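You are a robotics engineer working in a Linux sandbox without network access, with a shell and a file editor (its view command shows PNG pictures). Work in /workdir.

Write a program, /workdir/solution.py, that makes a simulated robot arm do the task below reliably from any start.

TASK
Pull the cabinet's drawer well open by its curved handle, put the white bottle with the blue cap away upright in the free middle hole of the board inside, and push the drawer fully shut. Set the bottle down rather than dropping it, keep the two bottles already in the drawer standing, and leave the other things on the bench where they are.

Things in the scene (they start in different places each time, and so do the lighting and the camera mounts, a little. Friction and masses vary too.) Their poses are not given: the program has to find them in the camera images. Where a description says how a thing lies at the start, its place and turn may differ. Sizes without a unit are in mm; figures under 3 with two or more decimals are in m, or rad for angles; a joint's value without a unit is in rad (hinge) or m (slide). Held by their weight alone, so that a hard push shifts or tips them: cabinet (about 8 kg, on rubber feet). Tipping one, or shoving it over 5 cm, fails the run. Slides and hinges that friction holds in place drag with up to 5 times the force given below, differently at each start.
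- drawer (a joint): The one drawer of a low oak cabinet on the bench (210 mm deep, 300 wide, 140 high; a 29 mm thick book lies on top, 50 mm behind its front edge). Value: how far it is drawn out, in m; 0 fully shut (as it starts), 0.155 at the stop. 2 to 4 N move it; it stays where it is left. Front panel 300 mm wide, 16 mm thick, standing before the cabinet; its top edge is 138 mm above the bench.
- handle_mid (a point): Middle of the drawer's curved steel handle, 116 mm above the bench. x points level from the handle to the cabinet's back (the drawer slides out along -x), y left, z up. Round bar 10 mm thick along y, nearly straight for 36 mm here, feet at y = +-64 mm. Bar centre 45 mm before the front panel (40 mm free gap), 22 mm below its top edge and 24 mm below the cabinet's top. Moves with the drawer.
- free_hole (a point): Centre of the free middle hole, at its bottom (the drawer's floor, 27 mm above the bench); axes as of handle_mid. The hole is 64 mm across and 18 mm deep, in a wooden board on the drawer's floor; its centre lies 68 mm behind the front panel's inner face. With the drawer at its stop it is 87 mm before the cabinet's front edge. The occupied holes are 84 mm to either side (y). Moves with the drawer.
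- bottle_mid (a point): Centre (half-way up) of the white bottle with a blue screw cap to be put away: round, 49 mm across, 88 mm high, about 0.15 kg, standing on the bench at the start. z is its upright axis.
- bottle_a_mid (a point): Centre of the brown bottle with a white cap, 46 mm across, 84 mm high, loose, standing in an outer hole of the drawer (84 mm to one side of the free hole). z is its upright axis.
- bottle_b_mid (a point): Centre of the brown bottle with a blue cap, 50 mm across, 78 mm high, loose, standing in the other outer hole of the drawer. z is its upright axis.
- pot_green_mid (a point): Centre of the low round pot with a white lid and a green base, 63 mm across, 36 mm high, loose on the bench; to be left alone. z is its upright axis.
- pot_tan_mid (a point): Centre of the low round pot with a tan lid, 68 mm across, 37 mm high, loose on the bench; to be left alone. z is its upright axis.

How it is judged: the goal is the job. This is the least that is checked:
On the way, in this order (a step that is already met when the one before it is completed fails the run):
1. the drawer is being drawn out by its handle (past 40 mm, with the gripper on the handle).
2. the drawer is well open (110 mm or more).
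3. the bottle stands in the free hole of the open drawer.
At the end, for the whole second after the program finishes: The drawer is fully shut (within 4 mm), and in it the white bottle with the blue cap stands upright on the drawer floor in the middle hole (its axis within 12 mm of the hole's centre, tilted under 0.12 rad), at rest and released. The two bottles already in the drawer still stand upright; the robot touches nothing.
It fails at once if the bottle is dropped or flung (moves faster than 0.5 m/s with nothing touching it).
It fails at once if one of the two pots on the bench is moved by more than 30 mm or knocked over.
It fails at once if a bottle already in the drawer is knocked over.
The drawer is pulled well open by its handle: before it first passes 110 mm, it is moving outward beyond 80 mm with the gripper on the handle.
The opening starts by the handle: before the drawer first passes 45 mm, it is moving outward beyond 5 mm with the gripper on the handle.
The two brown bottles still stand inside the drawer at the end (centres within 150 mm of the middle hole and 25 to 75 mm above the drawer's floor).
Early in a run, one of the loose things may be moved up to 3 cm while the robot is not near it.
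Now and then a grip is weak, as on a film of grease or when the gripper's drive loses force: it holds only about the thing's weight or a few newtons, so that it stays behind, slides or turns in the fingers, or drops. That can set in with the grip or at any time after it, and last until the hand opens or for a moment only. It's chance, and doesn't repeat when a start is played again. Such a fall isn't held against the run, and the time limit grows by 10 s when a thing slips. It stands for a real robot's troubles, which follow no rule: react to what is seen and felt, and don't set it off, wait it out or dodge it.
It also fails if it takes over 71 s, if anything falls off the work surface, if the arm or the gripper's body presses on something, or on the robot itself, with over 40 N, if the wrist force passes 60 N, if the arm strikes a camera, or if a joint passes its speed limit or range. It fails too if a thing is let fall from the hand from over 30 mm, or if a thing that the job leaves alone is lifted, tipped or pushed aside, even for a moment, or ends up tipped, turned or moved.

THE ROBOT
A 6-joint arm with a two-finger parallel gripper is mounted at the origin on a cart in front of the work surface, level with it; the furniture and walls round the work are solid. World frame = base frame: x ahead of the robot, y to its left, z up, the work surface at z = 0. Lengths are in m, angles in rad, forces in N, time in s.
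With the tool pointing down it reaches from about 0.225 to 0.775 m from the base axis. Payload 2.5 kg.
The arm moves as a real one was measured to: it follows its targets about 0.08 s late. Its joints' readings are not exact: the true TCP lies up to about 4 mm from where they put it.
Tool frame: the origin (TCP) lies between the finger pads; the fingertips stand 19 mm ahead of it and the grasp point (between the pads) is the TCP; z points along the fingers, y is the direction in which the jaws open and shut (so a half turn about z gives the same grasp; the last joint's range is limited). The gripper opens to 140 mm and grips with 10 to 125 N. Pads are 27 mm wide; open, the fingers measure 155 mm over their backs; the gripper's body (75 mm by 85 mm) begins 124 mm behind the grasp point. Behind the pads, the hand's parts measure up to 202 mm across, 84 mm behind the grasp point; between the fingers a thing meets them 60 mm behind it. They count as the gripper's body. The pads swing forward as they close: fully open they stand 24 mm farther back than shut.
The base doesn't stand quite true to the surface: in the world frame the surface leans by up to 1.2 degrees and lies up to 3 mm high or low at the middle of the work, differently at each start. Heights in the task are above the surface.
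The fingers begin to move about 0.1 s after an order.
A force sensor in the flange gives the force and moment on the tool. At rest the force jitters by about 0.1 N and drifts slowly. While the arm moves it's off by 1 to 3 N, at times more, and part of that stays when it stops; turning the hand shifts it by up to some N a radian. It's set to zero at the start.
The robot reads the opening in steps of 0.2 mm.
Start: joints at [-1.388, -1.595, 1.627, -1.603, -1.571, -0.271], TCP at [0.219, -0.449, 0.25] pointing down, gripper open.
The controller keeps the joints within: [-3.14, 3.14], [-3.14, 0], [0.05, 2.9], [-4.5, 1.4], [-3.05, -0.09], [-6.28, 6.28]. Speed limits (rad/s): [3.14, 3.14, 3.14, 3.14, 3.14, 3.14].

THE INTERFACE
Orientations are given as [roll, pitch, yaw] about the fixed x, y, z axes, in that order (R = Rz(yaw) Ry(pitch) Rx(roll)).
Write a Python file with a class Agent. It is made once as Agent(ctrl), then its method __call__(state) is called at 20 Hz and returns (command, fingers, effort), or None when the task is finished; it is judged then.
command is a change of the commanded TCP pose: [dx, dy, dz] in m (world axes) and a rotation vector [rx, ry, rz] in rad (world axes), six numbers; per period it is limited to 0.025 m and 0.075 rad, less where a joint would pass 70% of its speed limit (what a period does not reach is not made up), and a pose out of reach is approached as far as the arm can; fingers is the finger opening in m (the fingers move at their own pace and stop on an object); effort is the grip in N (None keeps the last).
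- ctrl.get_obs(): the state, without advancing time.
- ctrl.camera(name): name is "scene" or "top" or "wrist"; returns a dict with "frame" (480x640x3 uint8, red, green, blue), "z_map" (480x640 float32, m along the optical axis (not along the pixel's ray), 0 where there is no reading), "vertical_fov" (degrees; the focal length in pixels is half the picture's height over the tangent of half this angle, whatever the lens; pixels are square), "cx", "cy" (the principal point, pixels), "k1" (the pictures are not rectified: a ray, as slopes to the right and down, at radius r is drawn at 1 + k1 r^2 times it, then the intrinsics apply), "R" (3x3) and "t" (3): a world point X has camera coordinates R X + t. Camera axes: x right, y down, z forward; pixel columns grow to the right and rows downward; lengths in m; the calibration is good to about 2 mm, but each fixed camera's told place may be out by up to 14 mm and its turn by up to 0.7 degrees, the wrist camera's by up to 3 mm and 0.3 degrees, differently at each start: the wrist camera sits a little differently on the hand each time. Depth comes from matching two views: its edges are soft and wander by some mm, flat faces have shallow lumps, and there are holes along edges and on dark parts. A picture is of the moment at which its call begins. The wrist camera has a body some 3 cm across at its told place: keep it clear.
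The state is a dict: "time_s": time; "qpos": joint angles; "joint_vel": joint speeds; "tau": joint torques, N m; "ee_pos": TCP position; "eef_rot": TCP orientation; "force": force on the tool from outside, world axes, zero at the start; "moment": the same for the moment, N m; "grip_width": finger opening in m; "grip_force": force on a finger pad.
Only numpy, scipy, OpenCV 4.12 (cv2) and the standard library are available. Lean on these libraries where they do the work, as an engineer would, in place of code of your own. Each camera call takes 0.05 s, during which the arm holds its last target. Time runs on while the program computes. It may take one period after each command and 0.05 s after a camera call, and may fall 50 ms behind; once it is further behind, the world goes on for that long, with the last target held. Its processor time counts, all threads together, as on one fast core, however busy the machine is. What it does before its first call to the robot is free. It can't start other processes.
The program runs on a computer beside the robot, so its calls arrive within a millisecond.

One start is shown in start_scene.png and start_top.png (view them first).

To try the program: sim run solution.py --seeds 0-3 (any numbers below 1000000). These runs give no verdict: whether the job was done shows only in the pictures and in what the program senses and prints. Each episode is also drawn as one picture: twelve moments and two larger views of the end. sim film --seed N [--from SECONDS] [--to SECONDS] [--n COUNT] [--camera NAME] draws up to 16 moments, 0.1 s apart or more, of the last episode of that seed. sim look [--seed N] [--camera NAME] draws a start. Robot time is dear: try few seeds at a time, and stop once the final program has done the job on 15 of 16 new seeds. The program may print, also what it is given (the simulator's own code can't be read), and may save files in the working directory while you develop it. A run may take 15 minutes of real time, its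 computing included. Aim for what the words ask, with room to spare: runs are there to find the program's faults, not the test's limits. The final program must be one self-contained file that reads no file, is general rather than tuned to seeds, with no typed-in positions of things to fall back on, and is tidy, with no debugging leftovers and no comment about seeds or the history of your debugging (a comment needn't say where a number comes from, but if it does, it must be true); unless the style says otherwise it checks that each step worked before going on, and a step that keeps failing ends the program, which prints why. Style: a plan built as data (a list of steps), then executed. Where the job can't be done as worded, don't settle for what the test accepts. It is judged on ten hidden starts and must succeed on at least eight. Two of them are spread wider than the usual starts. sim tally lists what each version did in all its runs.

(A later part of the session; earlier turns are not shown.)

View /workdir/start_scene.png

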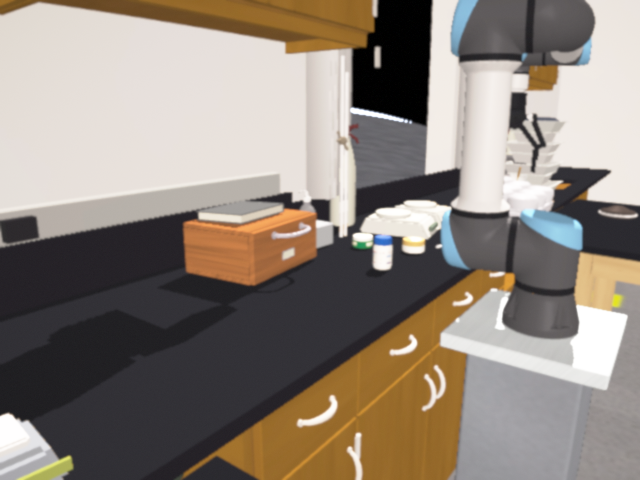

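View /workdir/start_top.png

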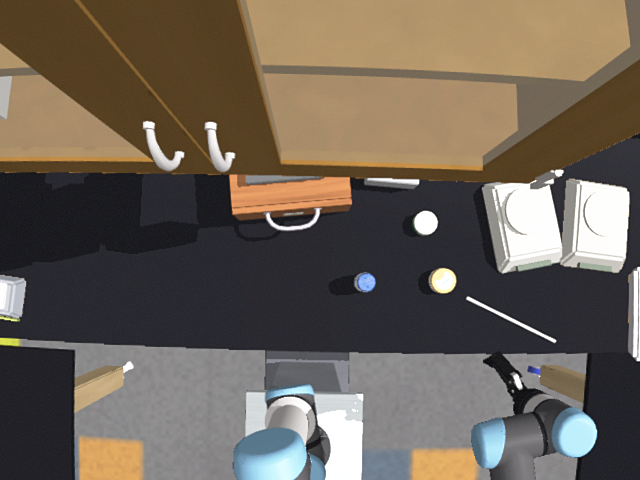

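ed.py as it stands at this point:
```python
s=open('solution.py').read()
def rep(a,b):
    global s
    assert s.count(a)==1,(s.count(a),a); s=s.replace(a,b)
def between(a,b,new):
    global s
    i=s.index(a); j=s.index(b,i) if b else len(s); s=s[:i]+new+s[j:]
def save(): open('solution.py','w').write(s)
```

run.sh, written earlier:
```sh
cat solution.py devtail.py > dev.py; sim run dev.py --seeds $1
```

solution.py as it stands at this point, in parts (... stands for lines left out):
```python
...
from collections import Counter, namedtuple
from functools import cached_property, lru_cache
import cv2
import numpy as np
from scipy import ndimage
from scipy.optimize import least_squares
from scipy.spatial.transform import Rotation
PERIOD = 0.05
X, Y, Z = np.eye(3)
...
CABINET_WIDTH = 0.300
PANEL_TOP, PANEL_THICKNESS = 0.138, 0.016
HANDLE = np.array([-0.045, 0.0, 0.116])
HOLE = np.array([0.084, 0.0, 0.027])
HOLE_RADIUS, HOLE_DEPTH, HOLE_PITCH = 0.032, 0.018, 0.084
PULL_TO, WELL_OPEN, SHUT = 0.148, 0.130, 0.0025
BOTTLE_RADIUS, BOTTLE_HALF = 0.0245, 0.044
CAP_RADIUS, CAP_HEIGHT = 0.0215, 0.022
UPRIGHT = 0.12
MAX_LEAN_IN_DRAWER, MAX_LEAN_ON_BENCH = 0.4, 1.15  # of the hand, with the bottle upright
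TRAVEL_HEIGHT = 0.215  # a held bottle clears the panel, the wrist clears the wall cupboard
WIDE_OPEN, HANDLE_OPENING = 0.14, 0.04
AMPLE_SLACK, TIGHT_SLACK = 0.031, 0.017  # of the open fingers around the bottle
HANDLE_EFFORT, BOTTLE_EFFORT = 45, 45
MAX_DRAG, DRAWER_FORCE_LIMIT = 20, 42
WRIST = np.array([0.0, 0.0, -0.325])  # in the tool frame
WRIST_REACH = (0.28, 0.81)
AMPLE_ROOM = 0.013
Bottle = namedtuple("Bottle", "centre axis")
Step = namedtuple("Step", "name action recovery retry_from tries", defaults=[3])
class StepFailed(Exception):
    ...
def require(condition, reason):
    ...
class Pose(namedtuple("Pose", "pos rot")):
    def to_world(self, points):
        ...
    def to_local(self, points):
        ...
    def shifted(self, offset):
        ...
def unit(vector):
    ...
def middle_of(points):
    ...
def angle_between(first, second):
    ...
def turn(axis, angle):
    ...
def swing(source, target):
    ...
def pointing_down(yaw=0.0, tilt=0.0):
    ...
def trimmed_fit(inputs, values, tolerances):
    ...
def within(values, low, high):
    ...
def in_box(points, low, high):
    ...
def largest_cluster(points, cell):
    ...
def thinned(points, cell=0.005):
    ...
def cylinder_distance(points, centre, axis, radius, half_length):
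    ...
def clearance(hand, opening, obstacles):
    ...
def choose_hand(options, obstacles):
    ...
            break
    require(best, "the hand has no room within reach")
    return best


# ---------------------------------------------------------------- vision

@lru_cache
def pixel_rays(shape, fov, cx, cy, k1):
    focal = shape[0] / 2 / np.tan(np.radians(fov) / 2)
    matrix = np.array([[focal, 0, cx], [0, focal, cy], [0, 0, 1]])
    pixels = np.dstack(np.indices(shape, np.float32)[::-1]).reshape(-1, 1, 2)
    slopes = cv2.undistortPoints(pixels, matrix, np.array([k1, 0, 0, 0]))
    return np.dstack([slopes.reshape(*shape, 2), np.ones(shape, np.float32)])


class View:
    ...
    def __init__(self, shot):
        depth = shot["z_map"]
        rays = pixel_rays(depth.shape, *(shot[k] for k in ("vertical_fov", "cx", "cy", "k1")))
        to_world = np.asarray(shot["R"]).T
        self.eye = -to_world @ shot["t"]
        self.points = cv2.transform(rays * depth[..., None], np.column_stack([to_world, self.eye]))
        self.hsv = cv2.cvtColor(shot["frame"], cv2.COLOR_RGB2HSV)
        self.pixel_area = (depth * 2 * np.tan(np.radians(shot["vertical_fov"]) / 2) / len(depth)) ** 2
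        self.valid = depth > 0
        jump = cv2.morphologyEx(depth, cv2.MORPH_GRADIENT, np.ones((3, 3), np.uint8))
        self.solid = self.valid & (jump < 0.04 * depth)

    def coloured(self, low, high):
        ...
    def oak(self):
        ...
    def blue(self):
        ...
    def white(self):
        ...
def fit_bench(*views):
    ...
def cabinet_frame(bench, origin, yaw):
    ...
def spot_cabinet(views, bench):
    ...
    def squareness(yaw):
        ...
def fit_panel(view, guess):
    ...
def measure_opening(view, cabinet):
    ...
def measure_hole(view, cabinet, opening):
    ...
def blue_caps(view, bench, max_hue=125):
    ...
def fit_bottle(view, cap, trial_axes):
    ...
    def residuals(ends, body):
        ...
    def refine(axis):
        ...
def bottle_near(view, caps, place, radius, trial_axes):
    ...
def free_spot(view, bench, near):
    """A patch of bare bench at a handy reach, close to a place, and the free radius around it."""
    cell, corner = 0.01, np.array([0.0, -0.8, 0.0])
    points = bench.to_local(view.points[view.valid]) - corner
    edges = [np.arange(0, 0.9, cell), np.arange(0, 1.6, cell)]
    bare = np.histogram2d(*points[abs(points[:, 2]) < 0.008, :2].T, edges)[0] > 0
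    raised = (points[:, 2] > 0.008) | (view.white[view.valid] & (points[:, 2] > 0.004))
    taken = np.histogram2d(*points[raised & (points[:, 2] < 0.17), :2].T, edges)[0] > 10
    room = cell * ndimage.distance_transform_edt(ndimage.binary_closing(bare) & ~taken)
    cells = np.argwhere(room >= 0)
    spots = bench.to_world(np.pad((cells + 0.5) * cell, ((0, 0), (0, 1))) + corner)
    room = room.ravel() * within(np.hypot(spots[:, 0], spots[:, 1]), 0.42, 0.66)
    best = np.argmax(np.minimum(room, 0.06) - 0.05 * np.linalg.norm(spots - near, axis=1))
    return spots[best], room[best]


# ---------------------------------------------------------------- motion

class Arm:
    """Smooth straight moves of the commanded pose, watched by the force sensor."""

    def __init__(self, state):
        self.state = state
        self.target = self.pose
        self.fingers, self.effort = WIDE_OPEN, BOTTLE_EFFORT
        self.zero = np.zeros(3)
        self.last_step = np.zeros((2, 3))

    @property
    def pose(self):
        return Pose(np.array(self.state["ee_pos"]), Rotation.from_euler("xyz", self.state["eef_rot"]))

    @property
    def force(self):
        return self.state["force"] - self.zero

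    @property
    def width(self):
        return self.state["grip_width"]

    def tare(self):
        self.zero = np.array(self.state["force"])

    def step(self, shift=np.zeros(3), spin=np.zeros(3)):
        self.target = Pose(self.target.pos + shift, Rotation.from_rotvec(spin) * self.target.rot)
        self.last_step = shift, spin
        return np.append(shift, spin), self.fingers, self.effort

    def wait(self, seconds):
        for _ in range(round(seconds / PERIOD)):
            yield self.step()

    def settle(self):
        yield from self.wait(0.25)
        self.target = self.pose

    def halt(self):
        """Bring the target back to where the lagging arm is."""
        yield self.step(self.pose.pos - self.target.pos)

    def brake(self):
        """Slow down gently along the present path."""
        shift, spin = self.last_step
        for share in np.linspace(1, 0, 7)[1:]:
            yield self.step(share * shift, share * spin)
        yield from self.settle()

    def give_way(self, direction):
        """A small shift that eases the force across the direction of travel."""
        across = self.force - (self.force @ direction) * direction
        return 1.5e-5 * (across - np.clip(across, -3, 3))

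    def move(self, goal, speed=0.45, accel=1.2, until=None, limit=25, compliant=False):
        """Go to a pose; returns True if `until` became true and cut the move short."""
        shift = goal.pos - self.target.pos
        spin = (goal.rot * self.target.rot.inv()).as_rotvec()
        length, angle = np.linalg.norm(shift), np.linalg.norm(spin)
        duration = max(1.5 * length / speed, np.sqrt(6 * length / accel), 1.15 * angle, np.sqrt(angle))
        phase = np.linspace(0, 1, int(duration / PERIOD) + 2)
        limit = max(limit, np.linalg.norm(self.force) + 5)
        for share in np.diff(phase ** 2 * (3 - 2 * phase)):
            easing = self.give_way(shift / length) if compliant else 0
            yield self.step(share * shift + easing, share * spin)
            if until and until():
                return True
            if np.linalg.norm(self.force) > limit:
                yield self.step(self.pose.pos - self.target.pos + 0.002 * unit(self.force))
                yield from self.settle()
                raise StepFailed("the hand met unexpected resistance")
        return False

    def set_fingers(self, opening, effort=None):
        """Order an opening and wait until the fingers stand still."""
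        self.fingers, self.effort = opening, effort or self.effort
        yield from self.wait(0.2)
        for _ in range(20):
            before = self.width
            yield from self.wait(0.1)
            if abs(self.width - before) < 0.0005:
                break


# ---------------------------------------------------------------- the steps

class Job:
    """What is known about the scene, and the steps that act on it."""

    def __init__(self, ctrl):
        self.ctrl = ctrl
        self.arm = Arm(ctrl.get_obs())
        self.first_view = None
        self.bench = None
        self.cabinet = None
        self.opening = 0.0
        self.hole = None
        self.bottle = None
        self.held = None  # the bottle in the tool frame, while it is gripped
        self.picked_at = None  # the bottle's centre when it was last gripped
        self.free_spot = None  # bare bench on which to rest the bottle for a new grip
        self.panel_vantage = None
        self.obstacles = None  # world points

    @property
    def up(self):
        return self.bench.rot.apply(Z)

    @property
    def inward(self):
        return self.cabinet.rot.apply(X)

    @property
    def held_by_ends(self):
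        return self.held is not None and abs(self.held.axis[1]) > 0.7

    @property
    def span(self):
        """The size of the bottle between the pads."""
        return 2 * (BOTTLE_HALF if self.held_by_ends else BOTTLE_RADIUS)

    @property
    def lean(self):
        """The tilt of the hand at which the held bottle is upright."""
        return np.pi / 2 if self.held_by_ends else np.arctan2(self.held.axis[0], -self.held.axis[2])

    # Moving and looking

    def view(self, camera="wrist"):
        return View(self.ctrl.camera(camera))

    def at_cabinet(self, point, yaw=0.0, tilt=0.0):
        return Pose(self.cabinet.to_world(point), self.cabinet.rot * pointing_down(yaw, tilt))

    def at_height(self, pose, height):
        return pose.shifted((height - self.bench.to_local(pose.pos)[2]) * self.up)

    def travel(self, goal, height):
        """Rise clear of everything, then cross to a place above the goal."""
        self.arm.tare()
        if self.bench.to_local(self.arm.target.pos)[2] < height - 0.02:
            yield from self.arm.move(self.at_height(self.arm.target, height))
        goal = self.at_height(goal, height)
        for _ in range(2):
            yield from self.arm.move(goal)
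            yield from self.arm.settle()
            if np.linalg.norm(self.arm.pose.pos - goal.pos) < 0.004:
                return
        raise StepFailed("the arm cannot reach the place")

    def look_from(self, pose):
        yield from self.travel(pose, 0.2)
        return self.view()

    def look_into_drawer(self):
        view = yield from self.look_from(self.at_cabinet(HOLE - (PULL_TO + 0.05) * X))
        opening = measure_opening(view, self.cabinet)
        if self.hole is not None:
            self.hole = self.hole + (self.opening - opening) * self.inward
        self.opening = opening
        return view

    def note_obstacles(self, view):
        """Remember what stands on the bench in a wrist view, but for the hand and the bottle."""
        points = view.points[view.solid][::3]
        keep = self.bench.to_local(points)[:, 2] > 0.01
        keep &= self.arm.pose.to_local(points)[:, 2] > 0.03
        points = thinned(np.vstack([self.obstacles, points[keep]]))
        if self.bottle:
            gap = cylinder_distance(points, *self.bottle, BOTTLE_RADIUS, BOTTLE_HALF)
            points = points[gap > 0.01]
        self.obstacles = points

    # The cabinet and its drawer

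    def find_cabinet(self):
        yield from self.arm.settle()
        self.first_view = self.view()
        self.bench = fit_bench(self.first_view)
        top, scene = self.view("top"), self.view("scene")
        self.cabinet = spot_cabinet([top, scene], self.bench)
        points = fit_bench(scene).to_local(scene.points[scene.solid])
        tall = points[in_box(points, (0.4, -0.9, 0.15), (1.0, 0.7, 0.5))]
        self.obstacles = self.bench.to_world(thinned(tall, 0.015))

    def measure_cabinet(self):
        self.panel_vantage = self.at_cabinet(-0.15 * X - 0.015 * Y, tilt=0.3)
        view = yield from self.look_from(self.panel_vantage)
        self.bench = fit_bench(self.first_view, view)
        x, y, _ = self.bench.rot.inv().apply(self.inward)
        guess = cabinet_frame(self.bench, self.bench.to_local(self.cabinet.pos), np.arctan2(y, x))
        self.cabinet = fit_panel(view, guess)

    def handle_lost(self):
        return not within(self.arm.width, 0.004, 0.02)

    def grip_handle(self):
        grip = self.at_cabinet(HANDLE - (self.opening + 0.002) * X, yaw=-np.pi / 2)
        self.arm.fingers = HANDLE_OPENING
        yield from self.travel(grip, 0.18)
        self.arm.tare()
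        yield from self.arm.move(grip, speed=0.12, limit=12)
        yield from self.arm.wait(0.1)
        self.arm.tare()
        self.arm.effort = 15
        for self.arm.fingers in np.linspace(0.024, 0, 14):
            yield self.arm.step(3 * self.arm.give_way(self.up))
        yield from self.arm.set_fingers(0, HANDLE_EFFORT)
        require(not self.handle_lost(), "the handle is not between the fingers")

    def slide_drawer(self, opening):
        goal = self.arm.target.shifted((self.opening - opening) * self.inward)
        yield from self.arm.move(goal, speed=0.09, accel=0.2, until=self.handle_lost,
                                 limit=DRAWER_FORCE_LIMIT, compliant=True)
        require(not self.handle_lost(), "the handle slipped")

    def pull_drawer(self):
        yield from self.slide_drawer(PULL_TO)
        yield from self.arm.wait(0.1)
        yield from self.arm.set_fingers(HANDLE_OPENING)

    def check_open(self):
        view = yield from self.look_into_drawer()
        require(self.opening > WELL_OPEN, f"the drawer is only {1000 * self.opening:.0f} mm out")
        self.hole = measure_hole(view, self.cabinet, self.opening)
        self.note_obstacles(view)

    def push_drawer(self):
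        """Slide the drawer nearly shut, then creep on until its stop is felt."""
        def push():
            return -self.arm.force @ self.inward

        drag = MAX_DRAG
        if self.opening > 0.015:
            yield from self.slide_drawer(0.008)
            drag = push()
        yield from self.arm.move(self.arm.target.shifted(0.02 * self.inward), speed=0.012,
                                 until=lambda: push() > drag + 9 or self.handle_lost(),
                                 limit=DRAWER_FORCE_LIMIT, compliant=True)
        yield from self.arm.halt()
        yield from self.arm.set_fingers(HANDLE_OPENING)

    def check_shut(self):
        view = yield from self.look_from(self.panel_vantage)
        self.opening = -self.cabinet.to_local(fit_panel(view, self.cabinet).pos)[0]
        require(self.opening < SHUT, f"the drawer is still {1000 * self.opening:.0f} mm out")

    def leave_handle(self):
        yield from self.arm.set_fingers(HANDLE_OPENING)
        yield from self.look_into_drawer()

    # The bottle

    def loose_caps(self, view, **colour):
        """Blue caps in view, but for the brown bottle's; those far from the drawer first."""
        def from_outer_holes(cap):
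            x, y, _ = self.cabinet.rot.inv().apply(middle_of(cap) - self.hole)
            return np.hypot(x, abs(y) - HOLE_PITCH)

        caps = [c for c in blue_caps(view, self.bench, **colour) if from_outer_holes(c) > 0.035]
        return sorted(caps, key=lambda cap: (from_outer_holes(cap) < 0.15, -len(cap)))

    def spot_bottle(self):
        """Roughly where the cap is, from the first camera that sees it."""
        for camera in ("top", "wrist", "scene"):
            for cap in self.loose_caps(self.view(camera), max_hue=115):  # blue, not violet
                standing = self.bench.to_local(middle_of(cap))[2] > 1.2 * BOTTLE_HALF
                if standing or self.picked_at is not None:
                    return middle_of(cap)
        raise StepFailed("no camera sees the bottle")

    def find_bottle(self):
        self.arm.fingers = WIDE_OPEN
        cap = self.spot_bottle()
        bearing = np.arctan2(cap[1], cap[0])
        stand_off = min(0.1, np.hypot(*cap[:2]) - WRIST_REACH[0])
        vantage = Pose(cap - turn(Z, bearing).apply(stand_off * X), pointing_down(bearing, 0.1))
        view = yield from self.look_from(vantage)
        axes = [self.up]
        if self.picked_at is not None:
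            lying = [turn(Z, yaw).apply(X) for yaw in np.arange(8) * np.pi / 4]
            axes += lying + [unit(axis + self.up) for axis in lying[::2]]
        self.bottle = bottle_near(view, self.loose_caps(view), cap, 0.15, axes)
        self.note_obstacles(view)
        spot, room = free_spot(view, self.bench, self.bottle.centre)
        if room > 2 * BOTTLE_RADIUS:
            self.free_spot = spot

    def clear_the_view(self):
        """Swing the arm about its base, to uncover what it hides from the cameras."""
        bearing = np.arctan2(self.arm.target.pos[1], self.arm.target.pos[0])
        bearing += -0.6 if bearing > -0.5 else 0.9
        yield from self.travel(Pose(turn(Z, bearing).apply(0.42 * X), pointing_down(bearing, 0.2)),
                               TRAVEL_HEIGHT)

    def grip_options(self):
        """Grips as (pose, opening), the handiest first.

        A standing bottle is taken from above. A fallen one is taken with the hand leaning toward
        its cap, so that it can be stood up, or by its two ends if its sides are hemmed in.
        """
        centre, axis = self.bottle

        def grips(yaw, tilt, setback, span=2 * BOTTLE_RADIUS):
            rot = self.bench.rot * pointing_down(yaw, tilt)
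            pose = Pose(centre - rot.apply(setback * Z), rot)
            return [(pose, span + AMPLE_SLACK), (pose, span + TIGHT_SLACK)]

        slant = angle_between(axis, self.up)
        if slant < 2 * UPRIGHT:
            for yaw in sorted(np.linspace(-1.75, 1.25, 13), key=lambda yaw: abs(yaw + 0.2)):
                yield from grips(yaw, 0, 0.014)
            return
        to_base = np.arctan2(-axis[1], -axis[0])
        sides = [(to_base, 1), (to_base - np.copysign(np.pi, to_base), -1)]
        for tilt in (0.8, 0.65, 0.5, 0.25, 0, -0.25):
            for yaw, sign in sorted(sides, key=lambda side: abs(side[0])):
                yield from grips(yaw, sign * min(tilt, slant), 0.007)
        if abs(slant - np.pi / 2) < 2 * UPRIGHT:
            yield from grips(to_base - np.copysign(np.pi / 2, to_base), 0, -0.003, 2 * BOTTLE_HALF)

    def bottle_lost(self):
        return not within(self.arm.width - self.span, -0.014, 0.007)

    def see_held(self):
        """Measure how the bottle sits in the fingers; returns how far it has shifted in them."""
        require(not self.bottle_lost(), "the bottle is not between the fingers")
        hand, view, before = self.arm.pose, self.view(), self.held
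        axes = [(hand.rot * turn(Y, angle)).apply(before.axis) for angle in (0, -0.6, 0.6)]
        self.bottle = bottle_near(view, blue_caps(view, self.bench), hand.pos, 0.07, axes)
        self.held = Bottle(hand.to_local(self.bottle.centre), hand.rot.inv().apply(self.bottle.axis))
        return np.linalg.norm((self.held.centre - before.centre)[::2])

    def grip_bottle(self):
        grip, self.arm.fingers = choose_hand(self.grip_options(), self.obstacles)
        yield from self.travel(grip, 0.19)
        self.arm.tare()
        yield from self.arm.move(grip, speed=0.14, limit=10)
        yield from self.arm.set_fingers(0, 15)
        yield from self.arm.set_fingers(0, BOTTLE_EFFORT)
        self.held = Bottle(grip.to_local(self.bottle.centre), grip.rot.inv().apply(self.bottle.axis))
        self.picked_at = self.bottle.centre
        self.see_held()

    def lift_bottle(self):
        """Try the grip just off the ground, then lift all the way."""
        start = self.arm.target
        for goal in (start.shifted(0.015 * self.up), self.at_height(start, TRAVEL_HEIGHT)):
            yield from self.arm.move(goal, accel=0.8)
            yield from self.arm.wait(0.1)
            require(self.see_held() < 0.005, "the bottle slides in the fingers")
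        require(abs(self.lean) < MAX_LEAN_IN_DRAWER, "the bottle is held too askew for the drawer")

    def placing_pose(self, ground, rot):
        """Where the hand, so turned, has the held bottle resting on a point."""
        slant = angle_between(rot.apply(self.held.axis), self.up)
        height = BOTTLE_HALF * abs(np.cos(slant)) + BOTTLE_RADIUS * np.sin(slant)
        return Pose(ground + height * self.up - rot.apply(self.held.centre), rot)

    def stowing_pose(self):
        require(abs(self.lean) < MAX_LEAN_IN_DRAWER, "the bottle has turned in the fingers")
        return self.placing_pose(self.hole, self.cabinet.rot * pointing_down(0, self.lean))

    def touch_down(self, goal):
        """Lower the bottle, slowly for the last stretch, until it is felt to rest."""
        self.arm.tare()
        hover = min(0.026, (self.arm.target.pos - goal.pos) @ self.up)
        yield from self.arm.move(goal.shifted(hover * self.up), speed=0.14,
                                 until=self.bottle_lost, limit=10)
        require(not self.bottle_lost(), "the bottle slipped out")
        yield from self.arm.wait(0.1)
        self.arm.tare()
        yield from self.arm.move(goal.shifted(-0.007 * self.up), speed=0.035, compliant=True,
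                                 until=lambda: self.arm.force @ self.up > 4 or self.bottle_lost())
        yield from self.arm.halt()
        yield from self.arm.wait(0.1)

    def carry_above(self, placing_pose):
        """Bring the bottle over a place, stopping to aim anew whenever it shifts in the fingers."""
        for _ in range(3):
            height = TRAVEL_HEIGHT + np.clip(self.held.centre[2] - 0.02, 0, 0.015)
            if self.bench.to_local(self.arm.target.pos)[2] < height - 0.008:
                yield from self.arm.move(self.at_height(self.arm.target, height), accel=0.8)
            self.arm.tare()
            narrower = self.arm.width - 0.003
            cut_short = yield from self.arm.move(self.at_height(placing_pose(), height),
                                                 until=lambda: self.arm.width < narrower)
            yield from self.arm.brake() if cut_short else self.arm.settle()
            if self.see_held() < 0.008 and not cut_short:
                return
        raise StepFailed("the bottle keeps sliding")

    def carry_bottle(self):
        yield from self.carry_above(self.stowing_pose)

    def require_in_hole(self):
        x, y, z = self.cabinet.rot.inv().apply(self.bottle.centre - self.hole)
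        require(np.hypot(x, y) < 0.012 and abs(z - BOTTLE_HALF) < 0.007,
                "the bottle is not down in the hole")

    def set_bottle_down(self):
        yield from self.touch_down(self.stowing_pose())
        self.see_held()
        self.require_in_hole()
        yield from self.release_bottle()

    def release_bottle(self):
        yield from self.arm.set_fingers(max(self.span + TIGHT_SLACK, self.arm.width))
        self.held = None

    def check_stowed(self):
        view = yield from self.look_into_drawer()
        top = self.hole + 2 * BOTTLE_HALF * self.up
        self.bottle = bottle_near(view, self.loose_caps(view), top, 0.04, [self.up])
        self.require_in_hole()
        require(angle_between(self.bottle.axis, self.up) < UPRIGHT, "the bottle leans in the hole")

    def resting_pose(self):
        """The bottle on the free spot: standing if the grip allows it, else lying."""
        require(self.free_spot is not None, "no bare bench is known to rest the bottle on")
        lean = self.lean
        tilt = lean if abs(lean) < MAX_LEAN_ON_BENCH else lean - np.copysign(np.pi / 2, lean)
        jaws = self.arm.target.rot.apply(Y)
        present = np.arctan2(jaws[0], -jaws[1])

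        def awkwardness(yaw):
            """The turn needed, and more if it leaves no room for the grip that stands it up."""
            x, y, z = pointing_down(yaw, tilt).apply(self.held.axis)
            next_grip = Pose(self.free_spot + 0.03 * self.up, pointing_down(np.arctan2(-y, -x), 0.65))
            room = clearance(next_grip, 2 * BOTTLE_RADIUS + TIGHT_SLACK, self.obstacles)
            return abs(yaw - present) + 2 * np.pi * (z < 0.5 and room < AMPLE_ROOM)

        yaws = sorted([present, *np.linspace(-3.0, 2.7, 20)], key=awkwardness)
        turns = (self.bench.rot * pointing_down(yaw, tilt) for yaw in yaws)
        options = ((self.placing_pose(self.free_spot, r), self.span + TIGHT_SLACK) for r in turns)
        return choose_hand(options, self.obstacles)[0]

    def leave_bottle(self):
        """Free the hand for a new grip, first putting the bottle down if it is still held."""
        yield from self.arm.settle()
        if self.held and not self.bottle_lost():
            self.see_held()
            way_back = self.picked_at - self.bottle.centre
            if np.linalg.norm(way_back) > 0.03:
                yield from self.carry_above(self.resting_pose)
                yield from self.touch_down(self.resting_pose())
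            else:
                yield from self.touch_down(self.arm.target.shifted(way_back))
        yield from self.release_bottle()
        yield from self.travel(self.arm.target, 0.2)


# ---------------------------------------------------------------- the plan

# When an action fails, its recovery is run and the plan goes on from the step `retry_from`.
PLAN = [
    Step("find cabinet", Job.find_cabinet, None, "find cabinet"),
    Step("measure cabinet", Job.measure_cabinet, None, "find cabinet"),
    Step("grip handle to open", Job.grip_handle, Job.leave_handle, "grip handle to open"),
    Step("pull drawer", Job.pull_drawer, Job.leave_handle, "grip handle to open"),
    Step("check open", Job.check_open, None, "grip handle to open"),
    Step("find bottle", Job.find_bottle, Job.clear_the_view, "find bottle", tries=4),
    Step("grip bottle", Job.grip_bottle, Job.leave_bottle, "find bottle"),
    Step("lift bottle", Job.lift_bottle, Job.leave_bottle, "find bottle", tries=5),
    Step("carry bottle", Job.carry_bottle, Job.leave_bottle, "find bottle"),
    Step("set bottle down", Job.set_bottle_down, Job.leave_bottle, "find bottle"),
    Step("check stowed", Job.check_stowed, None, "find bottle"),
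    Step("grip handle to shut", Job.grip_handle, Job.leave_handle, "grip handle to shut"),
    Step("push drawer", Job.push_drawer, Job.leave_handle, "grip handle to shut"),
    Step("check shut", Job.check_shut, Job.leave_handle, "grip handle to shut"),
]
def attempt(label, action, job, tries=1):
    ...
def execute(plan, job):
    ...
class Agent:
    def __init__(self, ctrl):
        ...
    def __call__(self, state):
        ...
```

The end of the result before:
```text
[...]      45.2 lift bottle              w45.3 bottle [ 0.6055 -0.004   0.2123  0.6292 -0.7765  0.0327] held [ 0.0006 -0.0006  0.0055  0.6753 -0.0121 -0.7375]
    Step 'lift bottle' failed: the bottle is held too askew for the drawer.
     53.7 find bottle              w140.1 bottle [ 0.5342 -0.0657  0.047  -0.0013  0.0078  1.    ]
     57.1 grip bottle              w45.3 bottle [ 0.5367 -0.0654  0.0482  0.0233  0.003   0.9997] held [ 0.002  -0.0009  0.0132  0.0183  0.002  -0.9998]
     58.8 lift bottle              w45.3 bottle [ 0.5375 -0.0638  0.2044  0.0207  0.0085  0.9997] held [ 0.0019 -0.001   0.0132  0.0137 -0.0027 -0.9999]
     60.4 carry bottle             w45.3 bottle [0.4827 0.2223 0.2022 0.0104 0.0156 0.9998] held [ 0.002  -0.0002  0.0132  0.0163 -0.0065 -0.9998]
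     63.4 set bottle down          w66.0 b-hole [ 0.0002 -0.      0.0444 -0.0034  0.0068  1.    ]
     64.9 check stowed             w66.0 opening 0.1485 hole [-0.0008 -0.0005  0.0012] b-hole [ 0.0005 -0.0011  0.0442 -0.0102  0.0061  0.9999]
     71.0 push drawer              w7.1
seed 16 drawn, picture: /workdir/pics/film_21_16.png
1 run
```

```bash
cd /workdir; cat > e9.py <<'E'
from ed import *
rep('''"the bottle leans in the hole")
''','''"the bottle leans in the hole")

    def check_neighbours(self):
        """Each outer hole must still hold something as tall as a standing bottle."""
        yield from self.arm.wait(PERIOD)
        view = self.view()
        points = Pose(self.hole, self.cabinet.rot).to_local(view.points[view.valid])
        for y in (-HOLE_PITCH, HOLE_PITCH):
            cap = in_box(points, (-0.03, y - 0.03, 0.068), (0.03, y + 0.03, 0.095))
            require(cap.sum() > 200, "a brown bottle is not standing in its hole")
''')
rep('''    Step("grip handle to shut", J''','''    Step("check neighbours", Job.check_neighbours, None, "check neighbours"),
    Step("grip handle to shut", J''')
rep('''        self.pixel_area = (depth * 2 * np.tan(np.radians(shot["vertical_fov"]) / 2) / len(depth)) ** 2''','''        self.pixel_area = (depth / focal_length(depth.shape, shot["vertical_fov"])) ** 2''')
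rep("    focal = shape[0] / 2 / np.tan(np.radians(fov) / 2)","    focal = focal_length(shape, fov)")
rep("@lru_cache\n","def focal_length(shape, fov):\n    return shape[0] / 2 / np.tan(np.radians(fov) / 2)\n\n\n@lru_cache\n")
rep('''        for self.arm.fingers in np.linspace(0.024, 0, 14):
''','''        for opening in np.linspace(0.024, 0, 14):  # close slowly, centring on the bar by feel
            self.arm.fingers = opening
''')
save()
E
grep -q check_neighbours solution.py || python3 e9.py; awk 'length>102' solution.py; sed -n '1,50p;/^class Job/,$p' solution.py
```

```bash
cd /workdir; sh run.sh 100-107 > l1.txt; grep -v "find cab\|handle to\|pull dr\|push dr\|grip bottle  \|lift bottle  \|set bottle down  " l1.txt
```

```text
        duration = max(1.5 * length / speed, np.sqrt(6 * length / accel), 1.15 * angle, np.sqrt(angle))
"""Open the drawer, stand the white bottle in its free hole, and shut the drawer.

The job is the list PLAN at the end of the file. Each step is a generator that yields one
command per control period and raises StepFailed when what it sees or feels is wrong.
Lengths are in m, angles in rad, forces in N.
"""
from collections import Counter, namedtuple
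from functools import cached_property, lru_cache

import cv2
import numpy as np
from scipy import ndimage
from scipy.optimize import least_squares
from scipy.spatial.transform import Rotation

PERIOD = 0.05
X, Y, Z = np.eye(3)

# Cabinet frame: origin on the bench below the middle of the shut panel's outer face,
# x into the cabinet, y left, z up.
CABINET_WIDTH = 0.300
PANEL_TOP, PANEL_THICKNESS = 0.138, 0.016
HANDLE = np.array([-0.045, 0.0, 0.116])
HOLE = np.array([0.084, 0.0, 0.027])
HOLE_RADIUS, HOLE_DEPTH, HOLE_PITCH = 0.032, 0.018, 0.084
PULL_TO, WELL_OPEN, SHUT = 0.148, 0.130, 0.0025

BOTTLE_RADIUS, BOTTLE_HALF = 0.0245, 0.044
CAP_RADIUS, CAP_HEIGHT = 0.0215, 0.022
UPRIGHT = 0.12
MAX_LEAN_IN_DRAWER, MAX_LEAN_ON_BENCH = 0.4, 1.15  # of the hand, with the bottle upright

TRAVEL_HEIGHT = 0.215  # a held bottle clears the panel, the wrist clears the wall cupboard
WIDE_OPEN, HANDLE_OPENING = 0.14, 0.04
AMPLE_SLACK, TIGHT_SLACK = 0.031, 0.017  # of the open fingers around the bottle
HANDLE_EFFORT, BOTTLE_EFFORT = 45, 45
MAX_DRAG, DRAWER_FORCE_LIMIT = 20, 42
WRIST = np.array([0.0, 0.0, -0.325])  # in the tool frame
WRIST_REACH = (0.28, 0.81)
AMPLE_ROOM = 0.013

Bottle = namedtuple("Bottle", "centre axis")
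Step = namedtuple("Step", "name action recovery retry_from tries", defaults=[3])


class StepFailed(Exception):
    """A step did not have the effect it should have."""


def require(condition, reason):
class Job:
    """What is known about the scene, and the steps that act on it."""

    def __init__(self, ctrl):
        self.ctrl = ctrl
        self.arm = Arm(ctrl.get_obs())
        self.first_view = None
        self.bench = None
        self.cabinet = None
        self.opening = 0.0
        self.hole = None
        self.bottle = None
        self.held = None  # the bottle in the tool frame, while it is gripped
        self.picked_at = None  # the bottle's centre when it was last gripped
        self.free_spot = None  # bare bench on which to rest the bottle for a new grip
        self.panel_vantage = None
        self.obstacles = None  # world points

    @property
    def up(self):
        return self.bench.rot.apply(Z)

    @property
    def inward(self):
        return self.cabinet.rot.apply(X)

    @property
    def held_by_ends(self):
        return self.held is not None and abs(self.held.axis[1]) > 0.7

    @property
    def span(self):
        """The size of the bottle between the pads."""
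        return 2 * (BOTTLE_HALF if self.held_by_ends else BOTTLE_RADIUS)

    @property
    def lean(self):
        """The tilt of the hand at which the held bottle is upright."""
        return np.pi / 2 if self.held_by_ends else np.arctan2(self.held.axis[0], -self.held.axis[2])

    # Moving and looking

    def view(self, camera="wrist"):
        return View(self.ctrl.camera(camera))

    def at_cabinet(self, point, yaw=0.0, tilt=0.0):
        return Pose(self.cabinet.to_world(point), self.cabinet.rot * pointing_down(yaw, tilt))

    def at_height(self, pose, height):
        return pose.shifted((height - self.bench.to_local(pose.pos)[2]) * self.up)

    def travel(self, goal, height):
        """Rise clear of everything, then cross to a place above the goal."""
        self.arm.tare()
        if self.bench.to_local(self.arm.target.pos)[2] < height - 0.02:
            yield from self.arm.move(self.at_height(self.arm.target, height))
        goal = self.at_height(goal, height)
        for _ in range(2):
            yield from self.arm.move(goal)
            yield from self.arm.settle()
            if np.linalg.norm(self.arm.pose.pos - goal.pos) < 0.004:
                return
        raise StepFailed("the arm cannot reach the place")

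    def look_from(self, pose):
        yield from self.travel(pose, 0.2)
        return self.view()

    def look_into_drawer(self):
        view = yield from self.look_from(self.at_cabinet(HOLE - (PULL_TO + 0.05) * X))
        opening = measure_opening(view, self.cabinet)
        if self.hole is not None:
            self.hole = self.hole + (self.opening - opening) * self.inward
        self.opening = opening
        return view

    def note_obstacles(self, view):
        """Remember what stands on the bench in a wrist view, but for the hand and the bottle."""
        points = view.points[view.solid][::3]
        keep = self.bench.to_local(points)[:, 2] > 0.01
        keep &= self.arm.pose.to_local(points)[:, 2] > 0.03
        points = thinned(np.vstack([self.obstacles, points[keep]]))
        if self.bottle:
            gap = cylinder_distance(points, *self.bottle, BOTTLE_RADIUS, BOTTLE_HALF)
            points = points[gap > 0.01]
        self.obstacles = points

    # The cabinet and its drawer

    def find_cabinet(self):
        yield from self.arm.settle()
        self.first_view = self.view()
        self.bench = fit_bench(self.first_view)
        top, scene = self.view("top"), self.view("scene")
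        self.cabinet = spot_cabinet([top, scene], self.bench)
        points = fit_bench(scene).to_local(scene.points[scene.solid])
        tall = points[in_box(points, (0.4, -0.9, 0.15), (1.0, 0.7, 0.5))]
        self.obstacles = self.bench.to_world(thinned(tall, 0.015))

    def measure_cabinet(self):
        self.panel_vantage = self.at_cabinet(-0.15 * X - 0.015 * Y, tilt=0.3)
        view = yield from self.look_from(self.panel_vantage)
        self.bench = fit_bench(self.first_view, view)
        x, y, _ = self.bench.rot.inv().apply(self.inward)
        guess = cabinet_frame(self.bench, self.bench.to_local(self.cabinet.pos), np.arctan2(y, x))
        self.cabinet = fit_panel(view, guess)

    def handle_lost(self):
        return not within(self.arm.width, 0.004, 0.02)

    def grip_handle(self):
        grip = self.at_cabinet(HANDLE - (self.opening + 0.002) * X, yaw=-np.pi / 2)
        self.arm.fingers = HANDLE_OPENING
        yield from self.travel(grip, 0.18)
        self.arm.tare()
        yield from self.arm.move(grip, speed=0.12, limit=12)
        yield from self.arm.wait(0.1)
        self.arm.tare()
        self.arm.effort = 15
        for opening in np.linspace(0.024, 0, 14):  # close slowly, centring on the bar by feel
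            self.arm.fingers = opening
            yield self.arm.step(3 * self.arm.give_way(self.up))
        yield from self.arm.set_fingers(0, HANDLE_EFFORT)
        require(not self.handle_lost(), "the handle is not between the fingers")

    def slide_drawer(self, opening):
        goal = self.arm.target.shifted((self.opening - opening) * self.inward)
        yield from self.arm.move(goal, speed=0.09, accel=0.2, until=self.handle_lost,
                                 limit=DRAWER_FORCE_LIMIT, compliant=True)
        require(not self.handle_lost(), "the handle slipped")

    def pull_drawer(self):
        yield from self.slide_drawer(PULL_TO)
        yield from self.arm.wait(0.1)
        yield from self.arm.set_fingers(HANDLE_OPENING)

    def check_open(self):
        view = yield from self.look_into_drawer()
        require(self.opening > WELL_OPEN, f"the drawer is only {1000 * self.opening:.0f} mm out")
        self.hole = measure_hole(view, self.cabinet, self.opening)
        self.note_obstacles(view)

    def push_drawer(self):
        """Slide the drawer nearly shut, then creep on until its stop is felt."""
        def push():
            return -self.arm.force @ self.inward

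        drag = MAX_DRAG
        if self.opening > 0.015:
            yield from self.slide_drawer(0.008)
            drag = push()
        yield from self.arm.move(self.arm.target.shifted(0.02 * self.inward), speed=0.012,
                                 until=lambda: push() > drag + 9 or self.handle_lost(),
                                 limit=DRAWER_FORCE_LIMIT, compliant=True)
        yield from self.arm.halt()
        yield from self.arm.set_fingers(HANDLE_OPENING)

    def check_shut(self):
        view = yield from self.look_from(self.panel_vantage)
        self.opening = -self.cabinet.to_local(fit_panel(view, self.cabinet).pos)[0]
        require(self.opening < SHUT, f"the drawer is still {1000 * self.opening:.0f} mm out")

    def leave_handle(self):
        yield from self.arm.set_fingers(HANDLE_OPENING)
        yield from self.look_into_drawer()

    # The bottle

    def loose_caps(self, view, **colour):
        """Blue caps in view, but for the brown bottle's; those far from the drawer first."""
        def from_outer_holes(cap):
            x, y, _ = self.cabinet.rot.inv().apply(middle_of(cap) - self.hole)
            return np.hypot(x, abs(y) - HOLE_PITCH)

        caps = [c for c in blue_caps(view, self.bench, **colour) if from_outer_holes(c) > 0.035]
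        return sorted(caps, key=lambda cap: (from_outer_holes(cap) < 0.15, -len(cap)))

    def spot_bottle(self):
        """Roughly where the cap is, from the first camera that sees it."""
        for camera in ("top", "wrist", "scene"):
            for cap in self.loose_caps(self.view(camera), max_hue=115):  # blue, not violet
                standing = self.bench.to_local(middle_of(cap))[2] > 1.2 * BOTTLE_HALF
                if standing or self.picked_at is not None:
                    return middle_of(cap)
        raise StepFailed("no camera sees the bottle")

    def find_bottle(self):
        self.arm.fingers = WIDE_OPEN
        cap = self.spot_bottle()
        bearing = np.arctan2(cap[1], cap[0])
        stand_off = min(0.1, np.hypot(*cap[:2]) - WRIST_REACH[0])
        vantage = Pose(cap - turn(Z, bearing).apply(stand_off * X), pointing_down(bearing, 0.1))
        view = yield from self.look_from(vantage)
        axes = [self.up]
        if self.picked_at is not None:
            lying = [turn(Z, yaw).apply(X) for yaw in np.arange(8) * np.pi / 4]
            axes += lying + [unit(axis + self.up) for axis in lying[::2]]
        self.bottle = bottle_near(view, self.loose_caps(view), cap, 0.15, axes)
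        self.note_obstacles(view)
        spot, room = free_spot(view, self.bench, self.bottle.centre)
        if room > 2 * BOTTLE_RADIUS:
            self.free_spot = spot

    def clear_the_view(self):
        """Swing the arm about its base, to uncover what it hides from the cameras."""
        bearing = np.arctan2(self.arm.target.pos[1], self.arm.target.pos[0])
        bearing += -0.6 if bearing > -0.5 else 0.9
        yield from self.travel(Pose(turn(Z, bearing).apply(0.42 * X), pointing_down(bearing, 0.2)),
                               TRAVEL_HEIGHT)

    def grip_options(self):
        """Grips as (pose, opening), the handiest first.

        A standing bottle is taken from above. A fallen one is taken with the hand leaning toward
        its cap, so that it can be stood up, or by its two ends if its sides are hemmed in.
        """
        centre, axis = self.bottle

        def grips(yaw, tilt, setback, span=2 * BOTTLE_RADIUS):
            rot = self.bench.rot * pointing_down(yaw, tilt)
            pose = Pose(centre - rot.apply(setback * Z), rot)
            return [(pose, span + AMPLE_SLACK), (pose, span + TIGHT_SLACK)]

        slant = angle_between(axis, self.up)
        if slant < 2 * UPRIGHT:
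            for yaw in sorted(np.linspace(-1.75, 1.25, 13), key=lambda yaw: abs(yaw + 0.2)):
                yield from grips(yaw, 0, 0.014)
            return
        to_base = np.arctan2(-axis[1], -axis[0])
        sides = [(to_base, 1), (to_base - np.copysign(np.pi, to_base), -1)]
        for tilt in (0.8, 0.65, 0.5, 0.25, 0, -0.25):
            for yaw, sign in sorted(sides, key=lambda side: abs(side[0])):
                yield from grips(yaw, sign * min(tilt, slant), 0.007)
        if abs(slant - np.pi / 2) < 2 * UPRIGHT:
            yield from grips(to_base - np.copysign(np.pi / 2, to_base), 0, -0.003, 2 * BOTTLE_HALF)

    def bottle_lost(self):
        return not within(self.arm.width - self.span, -0.014, 0.007)

    def see_held(self):
        """Measure how the bottle sits in the fingers; returns how far it has shifted in them."""
        require(not self.bottle_lost(), "the bottle is not between the fingers")
        hand, view, before = self.arm.pose, self.view(), self.held
        axes = [(hand.rot * turn(Y, angle)).apply(before.axis) for angle in (0, -0.6, 0.6)]
        self.bottle = bottle_near(view, blue_caps(view, self.bench), hand.pos, 0.07, axes)
        self.held = Bottle(hand.to_local(self.bottle.centre), hand.rot.inv().apply(self.bottle.axis))
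        return np.linalg.norm((self.held.centre - before.centre)[::2])

    def grip_bottle(self):
        grip, self.arm.fingers = choose_hand(self.grip_options(), self.obstacles)
        yield from self.travel(grip, 0.19)
        self.arm.tare()
        yield from self.arm.move(grip, speed=0.14, limit=10)
        yield from self.arm.set_fingers(0, 15)
        yield from self.arm.set_fingers(0, BOTTLE_EFFORT)
        self.held = Bottle(grip.to_local(self.bottle.centre), grip.rot.inv().apply(self.bottle.axis))
        self.picked_at = self.bottle.centre
        self.see_held()

    def lift_bottle(self):
        """Try the grip just off the ground, then lift all the way."""
        start = self.arm.target
        for goal in (start.shifted(0.015 * self.up), self.at_height(start, TRAVEL_HEIGHT)):
            yield from self.arm.move(goal, accel=0.8)
            yield from self.arm.wait(0.1)
            require(self.see_held() < 0.005, "the bottle slides in the fingers")
        require(abs(self.lean) < MAX_LEAN_IN_DRAWER, "the bottle is held too askew for the drawer")

    def placing_pose(self, ground, rot):
        """Where the hand, so turned, has the held bottle resting on a point."""
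        slant = angle_between(rot.apply(self.held.axis), self.up)
        height = BOTTLE_HALF * abs(np.cos(slant)) + BOTTLE_RADIUS * np.sin(slant)
        return Pose(ground + height * self.up - rot.apply(self.held.centre), rot)

    def stowing_pose(self):
        require(abs(self.lean) < MAX_LEAN_IN_DRAWER, "the bottle has turned in the fingers")
        return self.placing_pose(self.hole, self.cabinet.rot * pointing_down(0, self.lean))

    def touch_down(self, goal):
        """Lower the bottle, slowly for the last stretch, until it is felt to rest."""
        self.arm.tare()
        hover = min(0.026, (self.arm.target.pos - goal.pos) @ self.up)
        yield from self.arm.move(goal.shifted(hover * self.up), speed=0.14,
                                 until=self.bottle_lost, limit=10)
        require(not self.bottle_lost(), "the bottle slipped out")
        yield from self.arm.wait(0.1)
        self.arm.tare()
        yield from self.arm.move(goal.shifted(-0.007 * self.up), speed=0.035, compliant=True,
                                 until=lambda: self.arm.force @ self.up > 4 or self.bottle_lost())
        yield from self.arm.halt()
        yield from self.arm.wait(0.1)

    def carry_above(self, placing_pose):
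        """Bring the bottle over a place, stopping to aim anew whenever it shifts in the fingers."""
        for _ in range(3):
            height = TRAVEL_HEIGHT + np.clip(self.held.centre[2] - 0.02, 0, 0.015)
            if self.bench.to_local(self.arm.target.pos)[2] < height - 0.008:
                yield from self.arm.move(self.at_height(self.arm.target, height), accel=0.8)
            self.arm.tare()
            narrower = self.arm.width - 0.003
            cut_short = yield from self.arm.move(self.at_height(placing_pose(), height),
                                                 until=lambda: self.arm.width < narrower)
            yield from self.arm.brake() if cut_short else self.arm.settle()
            if self.see_held() < 0.008 and not cut_short:
                return
        raise StepFailed("the bottle keeps sliding")

    def carry_bottle(self):
        yield from self.carry_above(self.stowing_pose)

    def require_in_hole(self):
        x, y, z = self.cabinet.rot.inv().apply(self.bottle.centre - self.hole)
        require(np.hypot(x, y) < 0.012 and abs(z - BOTTLE_HALF) < 0.007,
                "the bottle is not down in the hole")

    def set_bottle_down(self):
        yield from self.touch_down(self.stowing_pose())
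        self.see_held()
        self.require_in_hole()
        yield from self.release_bottle()

    def release_bottle(self):
        yield from self.arm.set_fingers(max(self.span + TIGHT_SLACK, self.arm.width))
        self.held = None

    def check_stowed(self):
        view = yield from self.look_into_drawer()
        top = self.hole + 2 * BOTTLE_HALF * self.up
        self.bottle = bottle_near(view, self.loose_caps(view), top, 0.04, [self.up])
        self.require_in_hole()
        require(angle_between(self.bottle.axis, self.up) < UPRIGHT, "the bottle leans in the hole")

    def check_neighbours(self):
        """Each outer hole must still hold something as tall as a standing bottle."""
        yield from self.arm.wait(PERIOD)
        view = self.view()
        points = Pose(self.hole, self.cabinet.rot).to_local(view.points[view.valid])
        for y in (-HOLE_PITCH, HOLE_PITCH):
            cap = in_box(points, (-0.03, y - 0.03, 0.068), (0.03, y + 0.03, 0.095))
            require(cap.sum() > 200, "a brown bottle is not standing in its hole")

    def resting_pose(self):
        """The bottle on the free spot: standing if the grip allows it, else lying."""
        require(self.free_spot is not None, "no bare bench is known to rest the bottle on")
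        lean = self.lean
        tilt = lean if abs(lean) < MAX_LEAN_ON_BENCH else lean - np.copysign(np.pi / 2, lean)
        jaws = self.arm.target.rot.apply(Y)
        present = np.arctan2(jaws[0], -jaws[1])

        def awkwardness(yaw):
            """The turn needed, and more if it leaves no room for the grip that stands it up."""
            x, y, z = pointing_down(yaw, tilt).apply(self.held.axis)
            next_grip = Pose(self.free_spot + 0.03 * self.up, pointing_down(np.arctan2(-y, -x), 0.65))
            room = clearance(next_grip, 2 * BOTTLE_RADIUS + TIGHT_SLACK, self.obstacles)
            return abs(yaw - present) + 2 * np.pi * (z < 0.5 and room < AMPLE_ROOM)

        yaws = sorted([present, *np.linspace(-3.0, 2.7, 20)], key=awkwardness)
        turns = (self.bench.rot * pointing_down(yaw, tilt) for yaw in yaws)
        options = ((self.placing_pose(self.free_spot, r), self.span + TIGHT_SLACK) for r in turns)
        return choose_hand(options, self.obstacles)[0]

    def leave_bottle(self):
        """Free the hand for a new grip, first putting the bottle down if it is still held."""
        yield from self.arm.settle()
        if self.held and not self.bottle_lost():
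            self.see_held()
            way_back = self.picked_at - self.bottle.centre
            if np.linalg.norm(way_back) > 0.03:
                yield from self.carry_above(self.resting_pose)
                yield from self.touch_down(self.resting_pose())
            else:
                yield from self.touch_down(self.arm.target.shifted(way_back))
        yield from self.release_bottle()
        yield from self.travel(self.arm.target, 0.2)


# ---------------------------------------------------------------- the plan

# When an action fails, its recovery is run and the plan goes on from the step `retry_from`.
PLAN = [
    Step("find cabinet", Job.find_cabinet, None, "find cabinet"),
    Step("measure cabinet", Job.measure_cabinet, None, "find cabinet"),
    Step("grip handle to open", Job.grip_handle, Job.leave_handle, "grip handle to open"),
    Step("pull drawer", Job.pull_drawer, Job.leave_handle, "grip handle to open"),
    Step("check open", Job.check_open, None, "grip handle to open"),
    Step("find bottle", Job.find_bottle, Job.clear_the_view, "find bottle", tries=4),
    Step("grip bottle", Job.grip_bottle, Job.leave_bottle, "find bottle"),
    Step("lift bottle", Job.lift_bottle, Job.leave_bottle, "find bottle", tries=5),
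    Step("carry bottle", Job.carry_bottle, Job.leave_bottle, "find bottle"),
    Step("set bottle down", Job.set_bottle_down, Job.leave_bottle, "find bottle"),
    Step("check stowed", Job.check_stowed, None, "find bottle"),
    Step("check neighbours", Job.check_neighbours, None, "check neighbours"),
    Step("grip handle to shut", Job.grip_handle, Job.leave_handle, "grip handle to shut"),
    Step("push drawer", Job.push_drawer, Job.leave_handle, "grip handle to shut"),
    Step("check shut", Job.check_shut, Job.leave_handle, "grip handle to shut"),
]


def attempt(label, action, job, tries=1):
    """Run an action; returns whether it worked, and prints why not."""
    for _ in range(tries):
        try:
            yield from action(job)
            return True
        except StepFailed as reason:
            print(f"{label} failed: {reason}.")
    return False


def execute(plan, job):
    """Run the steps in order; a step that keeps failing, or whose recovery does, ends the job."""
    names = [step.name for step in plan]
    failures = Counter()
    index = 0
    while index < len(plan):
        step = plan[index]
        if (yield from attempt(f"Step '{step.name}'", step.action, job)):
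            index += 1
            continue
        failures[step.name] += 1
        recovered = not step.recovery or (yield from attempt("Recovery", step.recovery, job, 2))
        if not recovered or failures[step.name] == step.tries:
            print(f"Giving up at step '{step.name}' for the reasons above.")
            return
        index = names.index(step.retry_from)
    print("Done: the bottle is put away and the drawer is shut.")


class Agent:
    def __init__(self, ctrl):
        cv2.setNumThreads(1)
        self.job = Job(ctrl)
        self.commands = execute(PLAN, self.job)

    def __call__(self, state):
        self.job.arm.state = state
        return next(self.commands, None)
```

```text
seed 100: ran (37.93 s, 0.18 s of it while the program computed)
  peaks (forces smoothed over 0.04 s; joint_speed as a share of its limit): {'wrist_N': 17.3, 'joint_speed': 0.43}
  printed:
      2.8 measure cabinet          w140.1 cabinet [ 0.5972  0.1427 -0.0045 -0.0013  0.0142  0.0973]
     12.6 check open               w40.0 opening 0.1491 hole [-0.001  -0.0011  0.0016]
     14.3 find bottle              w140.1 bottle [ 0.616  -0.2093  0.0415  0.0088 -0.0096  0.9999]
     20.8 carry bottle             w45.8 bottle [0.5339 0.1361 0.198  0.0143 0.0131 0.9998] held [ 0.0016 -0.0004  0.0133  0.0128 -0.0103 -0.9999]
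     25.3 check stowed             w66.0 opening 0.1485 hole [-0.001  -0.0011  0.0016] b-hole [ 0.0005 -0.0014  0.0444  0.0017  0.0028  1.    ]
     25.4 check neighbours         w66.0
     36.5 check shut               w40.0 opening -0.0
    Done: the bottle is put away and the drawer is shut.
    ID 073037
seed 101: ran (38.81 s, 0.16 s of it while the program computed)
  peaks (forces smoothed over 0.04 s; joint_speed as a share of its limit): {'wrist_N': 21.0, 'joint_speed': 0.46}
  printed:
      3.0 measure cabinet          w140.1 cabinet [ 0.5773  0.1837 -0.0053 -0.0074 -0.0166 -0.1155]
     13.0 check open               w40.0 opening 0.1485 hole [-0.0006 -0.0007  0.0012]
     14.8 find bottle              w140.1 bottle [ 0.5244 -0.3015  0.0428 -0.0252  0.0118  0.9996]
     21.6 carry bottle             w45.5 bottle [ 0.5093  0.1922  0.1952 -0.0092  0.012   0.9999] held [ 0.0017 -0.0001  0.0134  0.0128 -0.0033 -0.9999]
     26.2 check stowed             w66.0 opening 0.1478 hole [-0.0006 -0.0007  0.0012] b-hole [-0.0004 -0.0005  0.0443  0.0038 -0.0012  1.    ]
     26.3 check neighbours         w66.0
     37.4 check shut               w40.0 opening -0.0
    Done: the bottle is put away and the drawer is shut.
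    ID 053792
seed 102: ran (37.56 s, 0.21 s of it while the program computed)
  peaks (forces smoothed over 0.04 s; joint_speed as a share of its limit): {'wrist_N': 21.69, 'joint_speed': 0.41}
  printed:
      2.9 measure cabinet          w140.1 cabinet [ 0.6157  0.1457 -0.0049  0.0108  0.0031 -0.0766]
     12.8 check open               w40.0 opening 0.1465 hole [-0.0011 -0.0011  0.001 ]
     14.3 find bottle              w140.1 bottle [ 0.5077 -0.1128  0.0372 -0.0024 -0.0264  0.9996]
     20.7 carry bottle             w45.3 bottle [ 0.5524  0.1473  0.1954  0.002  -0.0176  0.9998] held [ 0.0007 -0.0009  0.0148  0.0137  0.0066 -0.9999]
     25.2 check stowed             w66.0 opening 0.1465 hole [-0.0011 -0.0011  0.001 ] b-hole [-0.0002 -0.0007  0.0443  0.0006  0.0018  1.    ]
     25.3 check neighbours         w66.0
     36.1 check shut               w40.0 opening 0.0001
    Done: the bottle is put away and the drawer is shut.
    ID 014200
seed 103: stopped at 15.20 s: the arm or the gripper's body pressed on something with over 40 N (arm wrist2 on wall_cabinet_1_c18) (15.2 s, 0.07 s of it while the program computed)
  peaks (forces smoothed over 0.04 s; joint_speed as a share of its limit): {'wrist_N': 8.1, 'joint_speed': 0.43}
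  printed:
      2.7 measure cabinet          w140.1 cabinet [ 0.6437  0.0964 -0.0055  0.0001 -0.0044  0.125 ]
     12.6 check open               w40.0 opening 0.1487 hole [-0.0007 -0.0004  0.0018]
     14.4 find bottle              w140.1 bottle [ 0.5914 -0.3831  0.0395  0.0003  0.013   0.9999]
seed 104: ran (37.99 s, 0.14 s of it while the program computed)
  peaks (forces smoothed over 0.04 s; joint_speed as a share of its limit): {'wrist_N': 19.45, 'joint_speed': 0.42}
  printed:
      2.6 measure cabinet          w140.1 cabinet [ 0.5832  0.0622 -0.002   0.0068  0.0144 -0.0757]
     12.5 check open               w40.0 opening 0.1486 hole [-0.001  -0.0007  0.0016]
     14.2 find bottle              w140.1 bottle [ 0.5127 -0.3491  0.0403  0.0103 -0.0085  0.9999]
     20.8 carry bottle             w46.0 bottle [ 0.5203  0.0645  0.1996  0.0204 -0.0009  0.9998] held [ 0.0012 -0.0005  0.0143  0.0288 -0.0074 -0.9996]
     25.4 check stowed             w66.0 opening 0.1476 hole [-0.001  -0.0007  0.0016] b-hole [-0.     -0.0008  0.0443  0.0073  0.0129  0.9999]
     25.5 check neighbours         w66.0
     36.6 check shut               w40.0 opening -0.0
    Done: the bottle is put away and the drawer is shut.
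    ID 008300
seed 105: ran (37.98 s, 0.13 s of it while the program computed)
  peaks (forces smoothed over 0.04 s; joint_speed as a share of its limit): {'wrist_N': 19.97, 'joint_speed': 0.41}
  printed:
      2.8 measure cabinet          w140.1 cabinet [ 0.588   0.1089  0.0006 -0.0027  0.0124  0.0031]
     12.6 check open               w40.0 opening 0.146 hole [-0.001  -0.0005  0.001 ]
     14.3 find bottle              w140.1 bottle [ 0.5154 -0.3247  0.0472  0.0179  0.0029  0.9998]
     21.0 carry bottle             w45.3 bottle [ 0.527   0.1085  0.2024  0.0239 -0.0021  0.9997] held [ 0.0022  0.0024  0.0138  0.012   0.0049 -0.9999]
     25.6 check stowed             w66.0 opening 0.1461 hole [-0.001  -0.0005  0.001 ] b-hole [-0.0002 -0.0005  0.0441  0.0064  0.002   1.    ]
     25.7 check neighbours         w66.0
     36.6 check shut               w40.0 opening 0.0001
    Done: the bottle is put away and the drawer is shut.
    ID 027051
seed 106: ran (37.85 s, 0.15 s of it while the program computed)
  peaks (forces smoothed over 0.04 s; joint_speed as a share of its limit): {'wrist_N': 20.63, 'joint_speed': 0.41}
  printed:
      2.9 measure cabinet          w140.1 cabinet [ 0.6327  0.1464  0.0021  0.0111 -0.0102  0.0302]
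     12.8 check open               w40.0 opening 0.1463 hole [-0.0012 -0.0003  0.0005]
     14.3 find bottle              w140.1 bottle [ 0.5926 -0.1645  0.0425 -0.0099 -0.0079  0.9999]
     20.8 carry bottle             w45.3 bottle [ 0.567   0.1416  0.2028 -0.0169 -0.008   0.9998] held [ 0.0019  0.0001  0.0135  0.0055 -0.0037 -1.    ]
     25.3 check stowed             w66.0 opening 0.1463 hole [-0.0012 -0.0003  0.0005] b-hole [ 0.0006 -0.0011  0.0444  0.0064  0.0172  0.9998]
     25.4 check neighbours         w66.0
     36.4 check shut               w40.0 opening -0.0001
    Done: the bottle is put away and the drawer is shut.
    ID 065393
seed 107: ran (37.69 s, 0.14 s of it while the program computed)
  peaks (forces smoothed over 0.04 s; joint_speed as a share of its limit): {'wrist_N': 20.89, 'joint_speed': 0.45}
  printed:
      2.5 measure cabinet          w140.1 cabinet [ 0.5639  0.0619 -0.0017 -0.0066  0.0095  0.0857]
     12.3 check open               w40.0 opening 0.1458 hole [-0.0012 -0.001   0.0004]
     14.1 find bottle              w140.1 bottle [ 0.5042 -0.3761  0.046   0.0194  0.0106  0.9998]
     20.7 carry bottle             w45.5 bottle [ 0.503   0.0569  0.1991 -0.0011  0.011   0.9999] held [ 0.0022  0.0003  0.0147  0.0117 -0.0046 -0.9999]
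     25.3 check stowed             w66.0 opening 0.1456 hole [-0.0012 -0.001   0.0004] b-hole [ 0.0008 -0.0009  0.0436  0.0034 -0.0012  1.    ]
     25.4 check neighbours         w66.0
     36.3 check shut               w40.0 opening -0.0001
    Done: the bottle is put away and the drawer is shut.
    ID 021896
seed 100 drawn, picture: /workdir/pics/film_29_100.png
seed 101 drawn, picture: /workdir/pics/film_29_101.png
seed 102 drawn, picture: /workdir/pics/film_29_102.png
seed 103 drawn, picture: /workdir/pics/film_29_103.png
seed 104 drawn, picture: /workdir/pics/film_29_104.png
seed 105 drawn, picture: /workdir/pics/film_29_105.png
seed 106 drawn, picture: /workdir/pics/film_29_106.png
seed 107 drawn, picture: /workdir/pics/film_29_107.png
8 run
```

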